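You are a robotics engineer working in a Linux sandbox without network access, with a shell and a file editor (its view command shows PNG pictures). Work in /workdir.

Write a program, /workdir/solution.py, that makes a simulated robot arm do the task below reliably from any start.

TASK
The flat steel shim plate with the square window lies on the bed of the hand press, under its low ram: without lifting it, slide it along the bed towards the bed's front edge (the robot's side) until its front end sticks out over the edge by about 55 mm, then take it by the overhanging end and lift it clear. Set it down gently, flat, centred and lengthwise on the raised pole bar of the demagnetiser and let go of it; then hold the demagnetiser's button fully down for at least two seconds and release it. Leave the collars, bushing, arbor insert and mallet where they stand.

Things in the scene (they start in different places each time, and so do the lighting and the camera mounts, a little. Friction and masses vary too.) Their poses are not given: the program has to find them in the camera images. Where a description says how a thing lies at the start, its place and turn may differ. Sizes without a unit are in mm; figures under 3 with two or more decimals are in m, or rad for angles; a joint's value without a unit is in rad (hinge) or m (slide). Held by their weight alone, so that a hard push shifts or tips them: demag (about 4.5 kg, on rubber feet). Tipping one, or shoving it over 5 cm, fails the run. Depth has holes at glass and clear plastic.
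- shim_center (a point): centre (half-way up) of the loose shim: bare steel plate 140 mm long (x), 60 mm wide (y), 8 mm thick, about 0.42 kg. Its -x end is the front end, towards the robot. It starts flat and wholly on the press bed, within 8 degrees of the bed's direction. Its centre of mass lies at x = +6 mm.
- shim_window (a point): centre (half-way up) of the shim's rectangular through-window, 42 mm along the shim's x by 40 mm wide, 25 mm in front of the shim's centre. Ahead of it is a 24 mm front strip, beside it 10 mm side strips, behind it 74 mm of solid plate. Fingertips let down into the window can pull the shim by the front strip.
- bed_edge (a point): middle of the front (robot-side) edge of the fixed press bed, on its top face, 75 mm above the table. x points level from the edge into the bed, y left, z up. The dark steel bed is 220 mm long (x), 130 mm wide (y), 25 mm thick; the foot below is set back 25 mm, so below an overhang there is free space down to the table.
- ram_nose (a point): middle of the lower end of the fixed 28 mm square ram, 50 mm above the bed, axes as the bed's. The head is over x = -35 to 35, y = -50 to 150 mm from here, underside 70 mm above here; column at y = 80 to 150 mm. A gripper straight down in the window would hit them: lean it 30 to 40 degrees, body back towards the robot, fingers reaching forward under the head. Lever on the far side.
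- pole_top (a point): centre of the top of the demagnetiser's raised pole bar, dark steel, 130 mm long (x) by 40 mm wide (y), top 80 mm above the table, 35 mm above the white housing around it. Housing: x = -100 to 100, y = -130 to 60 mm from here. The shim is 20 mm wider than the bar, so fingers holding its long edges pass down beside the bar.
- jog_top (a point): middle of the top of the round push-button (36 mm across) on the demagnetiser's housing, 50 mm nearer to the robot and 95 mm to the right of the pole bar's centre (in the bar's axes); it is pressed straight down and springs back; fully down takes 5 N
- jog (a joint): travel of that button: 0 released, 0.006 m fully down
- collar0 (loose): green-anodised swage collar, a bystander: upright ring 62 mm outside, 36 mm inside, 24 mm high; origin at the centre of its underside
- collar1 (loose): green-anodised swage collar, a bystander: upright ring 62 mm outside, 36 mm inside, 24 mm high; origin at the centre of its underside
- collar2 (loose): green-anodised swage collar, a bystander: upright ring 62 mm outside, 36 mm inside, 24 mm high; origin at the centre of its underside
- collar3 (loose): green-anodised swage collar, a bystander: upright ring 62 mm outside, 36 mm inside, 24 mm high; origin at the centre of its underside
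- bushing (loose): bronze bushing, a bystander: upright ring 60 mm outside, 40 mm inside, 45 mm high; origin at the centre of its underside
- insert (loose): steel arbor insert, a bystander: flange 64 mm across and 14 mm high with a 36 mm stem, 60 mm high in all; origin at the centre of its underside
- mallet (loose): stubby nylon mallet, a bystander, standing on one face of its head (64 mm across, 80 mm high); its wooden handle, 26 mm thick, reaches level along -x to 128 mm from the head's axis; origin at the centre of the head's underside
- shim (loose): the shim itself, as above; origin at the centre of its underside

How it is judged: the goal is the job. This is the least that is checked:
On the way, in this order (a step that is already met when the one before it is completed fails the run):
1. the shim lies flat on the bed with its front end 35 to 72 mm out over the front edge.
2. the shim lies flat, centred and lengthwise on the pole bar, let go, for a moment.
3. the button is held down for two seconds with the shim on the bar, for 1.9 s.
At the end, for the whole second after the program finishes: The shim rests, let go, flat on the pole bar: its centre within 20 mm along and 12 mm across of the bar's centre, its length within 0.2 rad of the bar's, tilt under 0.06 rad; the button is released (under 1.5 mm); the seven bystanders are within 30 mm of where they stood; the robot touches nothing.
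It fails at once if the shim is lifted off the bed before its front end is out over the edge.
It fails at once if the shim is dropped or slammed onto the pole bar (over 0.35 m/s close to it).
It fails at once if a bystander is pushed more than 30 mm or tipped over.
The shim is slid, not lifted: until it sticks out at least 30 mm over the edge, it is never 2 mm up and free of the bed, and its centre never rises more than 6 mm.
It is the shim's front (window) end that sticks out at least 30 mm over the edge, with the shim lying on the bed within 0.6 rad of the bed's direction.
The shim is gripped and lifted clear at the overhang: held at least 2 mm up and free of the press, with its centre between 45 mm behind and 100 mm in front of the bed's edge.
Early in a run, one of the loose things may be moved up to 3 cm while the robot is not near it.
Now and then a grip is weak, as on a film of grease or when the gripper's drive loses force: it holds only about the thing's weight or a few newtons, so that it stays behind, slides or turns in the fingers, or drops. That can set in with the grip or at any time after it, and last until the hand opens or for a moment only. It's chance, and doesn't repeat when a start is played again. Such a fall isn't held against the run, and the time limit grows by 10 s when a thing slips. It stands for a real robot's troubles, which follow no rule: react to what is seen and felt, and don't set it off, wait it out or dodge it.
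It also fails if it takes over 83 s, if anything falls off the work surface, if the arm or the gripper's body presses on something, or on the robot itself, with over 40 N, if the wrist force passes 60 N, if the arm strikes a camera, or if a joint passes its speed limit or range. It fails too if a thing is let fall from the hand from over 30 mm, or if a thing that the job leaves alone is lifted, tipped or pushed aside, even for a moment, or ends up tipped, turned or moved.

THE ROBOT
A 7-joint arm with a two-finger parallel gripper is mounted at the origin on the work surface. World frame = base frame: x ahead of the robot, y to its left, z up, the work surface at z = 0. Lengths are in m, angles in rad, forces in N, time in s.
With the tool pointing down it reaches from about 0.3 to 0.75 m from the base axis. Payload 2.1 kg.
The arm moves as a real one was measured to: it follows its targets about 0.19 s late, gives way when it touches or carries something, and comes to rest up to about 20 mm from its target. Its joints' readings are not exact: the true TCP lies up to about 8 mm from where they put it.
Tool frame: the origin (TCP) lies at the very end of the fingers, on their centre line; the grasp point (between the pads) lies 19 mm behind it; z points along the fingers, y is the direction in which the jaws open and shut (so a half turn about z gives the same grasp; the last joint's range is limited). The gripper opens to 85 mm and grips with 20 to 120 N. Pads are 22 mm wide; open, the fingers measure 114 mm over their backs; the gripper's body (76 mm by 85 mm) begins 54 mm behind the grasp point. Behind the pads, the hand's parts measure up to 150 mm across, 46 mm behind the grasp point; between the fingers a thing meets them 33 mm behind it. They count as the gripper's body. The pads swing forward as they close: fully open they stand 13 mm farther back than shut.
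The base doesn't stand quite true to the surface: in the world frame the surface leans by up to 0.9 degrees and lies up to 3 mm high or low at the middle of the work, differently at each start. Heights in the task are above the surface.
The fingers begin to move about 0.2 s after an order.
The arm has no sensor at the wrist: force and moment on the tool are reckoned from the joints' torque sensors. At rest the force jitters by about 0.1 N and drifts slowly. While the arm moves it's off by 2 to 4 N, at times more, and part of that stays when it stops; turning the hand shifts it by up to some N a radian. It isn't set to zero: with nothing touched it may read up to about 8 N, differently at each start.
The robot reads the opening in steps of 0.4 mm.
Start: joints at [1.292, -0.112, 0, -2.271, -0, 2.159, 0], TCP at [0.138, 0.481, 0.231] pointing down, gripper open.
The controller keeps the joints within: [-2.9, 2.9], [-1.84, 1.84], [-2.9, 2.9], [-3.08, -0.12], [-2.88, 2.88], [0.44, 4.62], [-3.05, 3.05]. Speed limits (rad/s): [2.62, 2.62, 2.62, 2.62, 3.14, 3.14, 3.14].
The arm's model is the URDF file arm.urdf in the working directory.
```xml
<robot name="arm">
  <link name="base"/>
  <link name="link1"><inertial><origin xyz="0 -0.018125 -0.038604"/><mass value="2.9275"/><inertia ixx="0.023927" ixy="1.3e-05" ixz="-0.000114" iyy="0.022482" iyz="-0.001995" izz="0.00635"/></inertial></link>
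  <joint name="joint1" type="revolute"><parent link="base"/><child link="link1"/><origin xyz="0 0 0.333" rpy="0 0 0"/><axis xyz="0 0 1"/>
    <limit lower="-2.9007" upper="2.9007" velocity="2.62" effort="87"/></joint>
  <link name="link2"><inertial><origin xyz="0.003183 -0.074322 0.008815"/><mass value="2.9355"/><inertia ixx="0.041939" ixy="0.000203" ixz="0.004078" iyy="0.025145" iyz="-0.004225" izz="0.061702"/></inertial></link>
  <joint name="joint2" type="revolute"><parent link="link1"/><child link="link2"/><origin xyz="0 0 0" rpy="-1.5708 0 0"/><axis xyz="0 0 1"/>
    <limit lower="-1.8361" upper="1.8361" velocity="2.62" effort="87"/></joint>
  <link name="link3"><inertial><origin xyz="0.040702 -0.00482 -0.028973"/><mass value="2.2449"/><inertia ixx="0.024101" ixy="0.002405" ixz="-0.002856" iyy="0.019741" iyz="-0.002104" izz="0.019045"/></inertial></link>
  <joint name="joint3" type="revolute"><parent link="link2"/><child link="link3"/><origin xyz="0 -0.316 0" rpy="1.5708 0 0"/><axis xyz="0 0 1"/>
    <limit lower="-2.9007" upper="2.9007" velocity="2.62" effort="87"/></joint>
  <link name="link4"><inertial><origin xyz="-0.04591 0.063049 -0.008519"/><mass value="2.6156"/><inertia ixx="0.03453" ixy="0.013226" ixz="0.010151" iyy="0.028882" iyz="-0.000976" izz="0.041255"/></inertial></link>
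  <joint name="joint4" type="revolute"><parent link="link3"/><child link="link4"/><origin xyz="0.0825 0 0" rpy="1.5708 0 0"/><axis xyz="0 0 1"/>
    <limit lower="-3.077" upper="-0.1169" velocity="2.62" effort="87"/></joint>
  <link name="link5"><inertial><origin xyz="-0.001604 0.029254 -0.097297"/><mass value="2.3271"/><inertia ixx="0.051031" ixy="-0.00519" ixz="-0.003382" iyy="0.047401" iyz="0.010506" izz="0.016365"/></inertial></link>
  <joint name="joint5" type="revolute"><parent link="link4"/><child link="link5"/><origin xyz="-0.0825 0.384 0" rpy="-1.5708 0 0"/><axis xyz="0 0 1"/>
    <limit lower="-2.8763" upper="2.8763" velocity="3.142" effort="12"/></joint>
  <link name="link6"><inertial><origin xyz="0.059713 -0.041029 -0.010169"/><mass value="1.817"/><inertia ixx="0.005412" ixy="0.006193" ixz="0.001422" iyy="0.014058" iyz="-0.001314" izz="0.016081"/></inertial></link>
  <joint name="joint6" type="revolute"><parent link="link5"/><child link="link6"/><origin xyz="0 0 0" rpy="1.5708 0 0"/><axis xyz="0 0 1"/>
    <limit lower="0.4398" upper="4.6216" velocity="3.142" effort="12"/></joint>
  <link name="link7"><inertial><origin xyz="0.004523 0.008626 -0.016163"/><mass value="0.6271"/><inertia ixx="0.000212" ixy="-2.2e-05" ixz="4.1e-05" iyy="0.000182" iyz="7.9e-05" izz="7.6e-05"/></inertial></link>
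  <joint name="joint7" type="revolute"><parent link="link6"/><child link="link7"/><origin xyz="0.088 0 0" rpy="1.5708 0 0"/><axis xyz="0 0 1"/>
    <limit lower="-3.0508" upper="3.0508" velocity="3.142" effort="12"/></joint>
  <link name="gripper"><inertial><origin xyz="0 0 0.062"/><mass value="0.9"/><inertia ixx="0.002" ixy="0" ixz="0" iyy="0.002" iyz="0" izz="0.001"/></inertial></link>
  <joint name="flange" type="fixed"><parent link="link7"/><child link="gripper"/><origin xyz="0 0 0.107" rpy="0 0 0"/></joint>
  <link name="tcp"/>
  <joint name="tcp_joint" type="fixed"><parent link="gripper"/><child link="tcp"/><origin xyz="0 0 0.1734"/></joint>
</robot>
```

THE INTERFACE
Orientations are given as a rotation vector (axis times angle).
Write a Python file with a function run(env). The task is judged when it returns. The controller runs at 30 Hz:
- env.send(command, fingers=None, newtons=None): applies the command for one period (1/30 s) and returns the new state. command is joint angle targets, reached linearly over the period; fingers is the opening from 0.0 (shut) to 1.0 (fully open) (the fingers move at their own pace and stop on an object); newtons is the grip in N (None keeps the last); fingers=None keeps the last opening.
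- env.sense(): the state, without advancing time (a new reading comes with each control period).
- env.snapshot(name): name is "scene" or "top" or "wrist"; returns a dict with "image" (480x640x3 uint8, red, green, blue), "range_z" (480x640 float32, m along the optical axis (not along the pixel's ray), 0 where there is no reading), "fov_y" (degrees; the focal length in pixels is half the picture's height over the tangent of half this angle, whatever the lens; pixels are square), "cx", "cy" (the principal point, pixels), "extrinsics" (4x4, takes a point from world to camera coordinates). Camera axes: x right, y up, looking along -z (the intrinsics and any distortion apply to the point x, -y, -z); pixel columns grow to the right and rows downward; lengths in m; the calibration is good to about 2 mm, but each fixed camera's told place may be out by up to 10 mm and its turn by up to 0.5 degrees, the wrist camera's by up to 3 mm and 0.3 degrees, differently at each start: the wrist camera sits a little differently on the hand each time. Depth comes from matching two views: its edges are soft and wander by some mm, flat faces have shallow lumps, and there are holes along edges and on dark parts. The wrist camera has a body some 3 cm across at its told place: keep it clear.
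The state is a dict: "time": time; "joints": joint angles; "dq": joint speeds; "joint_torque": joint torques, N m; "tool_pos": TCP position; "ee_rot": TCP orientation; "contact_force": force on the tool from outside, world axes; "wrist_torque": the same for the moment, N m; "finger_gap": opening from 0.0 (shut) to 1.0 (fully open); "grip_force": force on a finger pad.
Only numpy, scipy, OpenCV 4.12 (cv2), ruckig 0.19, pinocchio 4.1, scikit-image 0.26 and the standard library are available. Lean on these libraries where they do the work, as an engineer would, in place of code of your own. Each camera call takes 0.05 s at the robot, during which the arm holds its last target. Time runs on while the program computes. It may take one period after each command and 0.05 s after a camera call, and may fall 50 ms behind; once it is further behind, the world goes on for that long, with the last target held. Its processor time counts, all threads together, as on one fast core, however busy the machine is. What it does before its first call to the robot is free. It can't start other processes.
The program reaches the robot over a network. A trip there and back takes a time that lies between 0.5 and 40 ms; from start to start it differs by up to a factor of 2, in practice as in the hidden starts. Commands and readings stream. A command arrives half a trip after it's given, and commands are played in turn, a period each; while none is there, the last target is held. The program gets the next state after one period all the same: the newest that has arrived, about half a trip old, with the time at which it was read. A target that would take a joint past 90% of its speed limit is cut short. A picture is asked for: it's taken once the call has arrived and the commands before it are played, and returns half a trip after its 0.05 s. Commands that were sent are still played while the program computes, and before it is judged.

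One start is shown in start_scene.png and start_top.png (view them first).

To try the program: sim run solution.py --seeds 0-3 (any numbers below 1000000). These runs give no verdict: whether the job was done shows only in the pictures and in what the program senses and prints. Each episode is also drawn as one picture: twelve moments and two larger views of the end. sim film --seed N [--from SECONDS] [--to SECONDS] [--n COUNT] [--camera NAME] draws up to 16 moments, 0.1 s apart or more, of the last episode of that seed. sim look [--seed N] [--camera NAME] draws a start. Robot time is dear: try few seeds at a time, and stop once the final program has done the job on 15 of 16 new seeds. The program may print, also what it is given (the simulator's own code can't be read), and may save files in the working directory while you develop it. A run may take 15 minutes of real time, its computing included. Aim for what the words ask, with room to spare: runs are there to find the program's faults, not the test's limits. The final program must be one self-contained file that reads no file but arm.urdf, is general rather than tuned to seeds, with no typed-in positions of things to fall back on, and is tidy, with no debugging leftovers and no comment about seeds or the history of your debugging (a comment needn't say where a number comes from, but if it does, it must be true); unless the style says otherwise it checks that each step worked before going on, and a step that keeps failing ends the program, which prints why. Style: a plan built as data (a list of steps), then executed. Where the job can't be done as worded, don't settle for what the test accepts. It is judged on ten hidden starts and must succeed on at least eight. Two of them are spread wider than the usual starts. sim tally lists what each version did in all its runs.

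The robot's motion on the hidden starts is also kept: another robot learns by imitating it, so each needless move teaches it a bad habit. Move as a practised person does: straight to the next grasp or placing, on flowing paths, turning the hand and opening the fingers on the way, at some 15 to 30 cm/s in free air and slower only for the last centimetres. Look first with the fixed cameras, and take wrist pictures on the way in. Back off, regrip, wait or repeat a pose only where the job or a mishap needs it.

View /workdir/start_scene.png

View /workdir/start_top.png

```bash
cd /workdir; ls -la; cat arm.urdf | tail -20; sim --help; nproc; python -V
```

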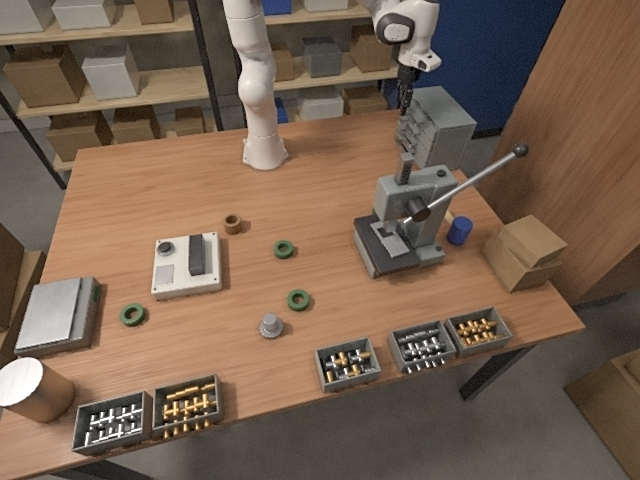

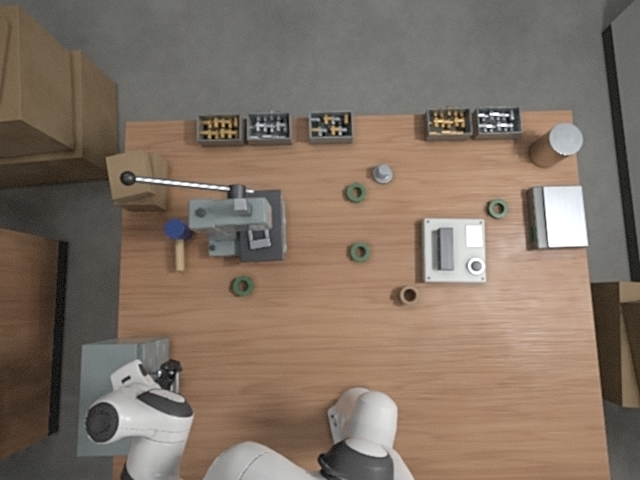

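```text
total 868
drwxr-xr-x  3 agent agent   4096 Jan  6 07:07 .
drwxr-xr-x 23 root  root    4096 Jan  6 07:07 ..
-rw-r--r--  1 agent agent   3548 Jan  1  1970 arm.urdf
drwxr-xr-x  2 agent agent   4096 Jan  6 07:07 pics
-rw-r--r--  1 agent agent 452850 Jan  1  1970 start_scene.png
-rw-r--r--  1 agent agent 414049 Jan  1  1970 start_top.png
  <link name="link3"><inertial><origin xyz="0.040702 -0.00482 -0.028973"/><mass value="2.2449"/><inertia ixx="0.024101" ixy="0.002405" ixz="-0.002856" iyy="0.019741" iyz="-0.002104" izz="0.019045"/></inertial></link>
  <joint name="joint3" type="revolute"><parent link="link2"/><child link="link3"/><origin xyz="0 -0.316 0" rpy="1.5708 0 0"/><axis xyz="0 0 1"/>
    <limit lower="-2.9007" upper="2.9007" velocity="2.62" effort="87"/></joint>
  <link name="link4"><inertial><origin xyz="-0.04591 0.063049 -0.008519"/><mass value="2.6156"/><inertia ixx="0.03453" ixy="0.013226" ixz="0.010151" iyy="0.028882" iyz="-0.000976" izz="0.041255"/></inertial></link>
  <joint name="joint4" type="revolute"><parent link="link3"/><child link="link4"/><origin xyz="0.0825 0 0" rpy="1.5708 0 0"/><axis xyz="0 0 1"/>
    <limit lower="-3.077" upper="-0.1169" velocity="2.62" effort="87"/></joint>
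  <link name="link5"><inertial><origin xyz="-0.001604 0.029254 -0.097297"/><mass value="2.3271"/><inertia ixx="0.051031" ixy="-0.00519" ixz="-0.003382" iyy="0.047401" iyz="0.010506" izz="0.016365"/></inertial></link>
  <joint name="joint5" type="revolute"><parent link="link4"/><child link="link5"/><origin xyz="-0.0825 0.384 0" rpy="-1.5708 0 0"/><axis xyz="0 0 1"/>
    <limit lower="-2.8763" upper="2.8763" velocity="3.142" effort="12"/></joint>
  <link name="link6"><inertial><origin xyz="0.059713 -0.041029 -0.010169"/><mass value="1.817"/><inertia ixx="0.005412" ixy="0.006193" ixz="0.001422" iyy="0.014058" iyz="-0.001314" izz="0.016081"/></inertial></link>
  <joint name="joint6" type="revolute"><parent link="link5"/><child link="link6"/><origin xyz="0 0 0" rpy="1.5708 0 0"/><axis xyz="0 0 1"/>
    <limit lower="0.4398" upper="4.6216" velocity="3.142" effort="12"/></joint>
  <link name="link7"><inertial><origin xyz="0.004523 0.008626 -0.016163"/><mass value="0.6271"/><inertia ixx="0.000212" ixy="-2.2e-05" ixz="4.1e-05" iyy="0.000182" iyz="7.9e-05" izz="7.6e-05"/></inertial></link>
  <joint name="joint7" type="revolute"><parent link="link6"/><child link="link7"/><origin xyz="0.088 0 0" rpy="1.5708 0 0"/><axis xyz="0 0 1"/>
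    <limit lower="-3.0508" upper="3.0508" velocity="3.142" effort="12"/></joint>
  <link name="gripper"><inertial><origin xyz="0 0 0.062"/><mass value="0.9"/><inertia ixx="0.002" ixy="0" ixz="0" iyy="0.002" iyz="0" izz="0.001"/></inertial></link>
  <joint name="flange" type="fixed"><parent link="link7"/><child link="gripper"/><origin xyz="0 0 0.107" rpy="0 0 0"/></joint>
  <link name="tcp"/>
  <joint name="tcp_joint" type="fixed"><parent link="gripper"/><child link="tcp"/><origin xyz="0 0 0.1734"/></joint>
</robot>usage: sim [-h] {run,look,film,tally} ...

positional arguments:
  {run,look,film,tally}

options:
  -h, --help            show this help message and exit
4
Python 3.13.15
```

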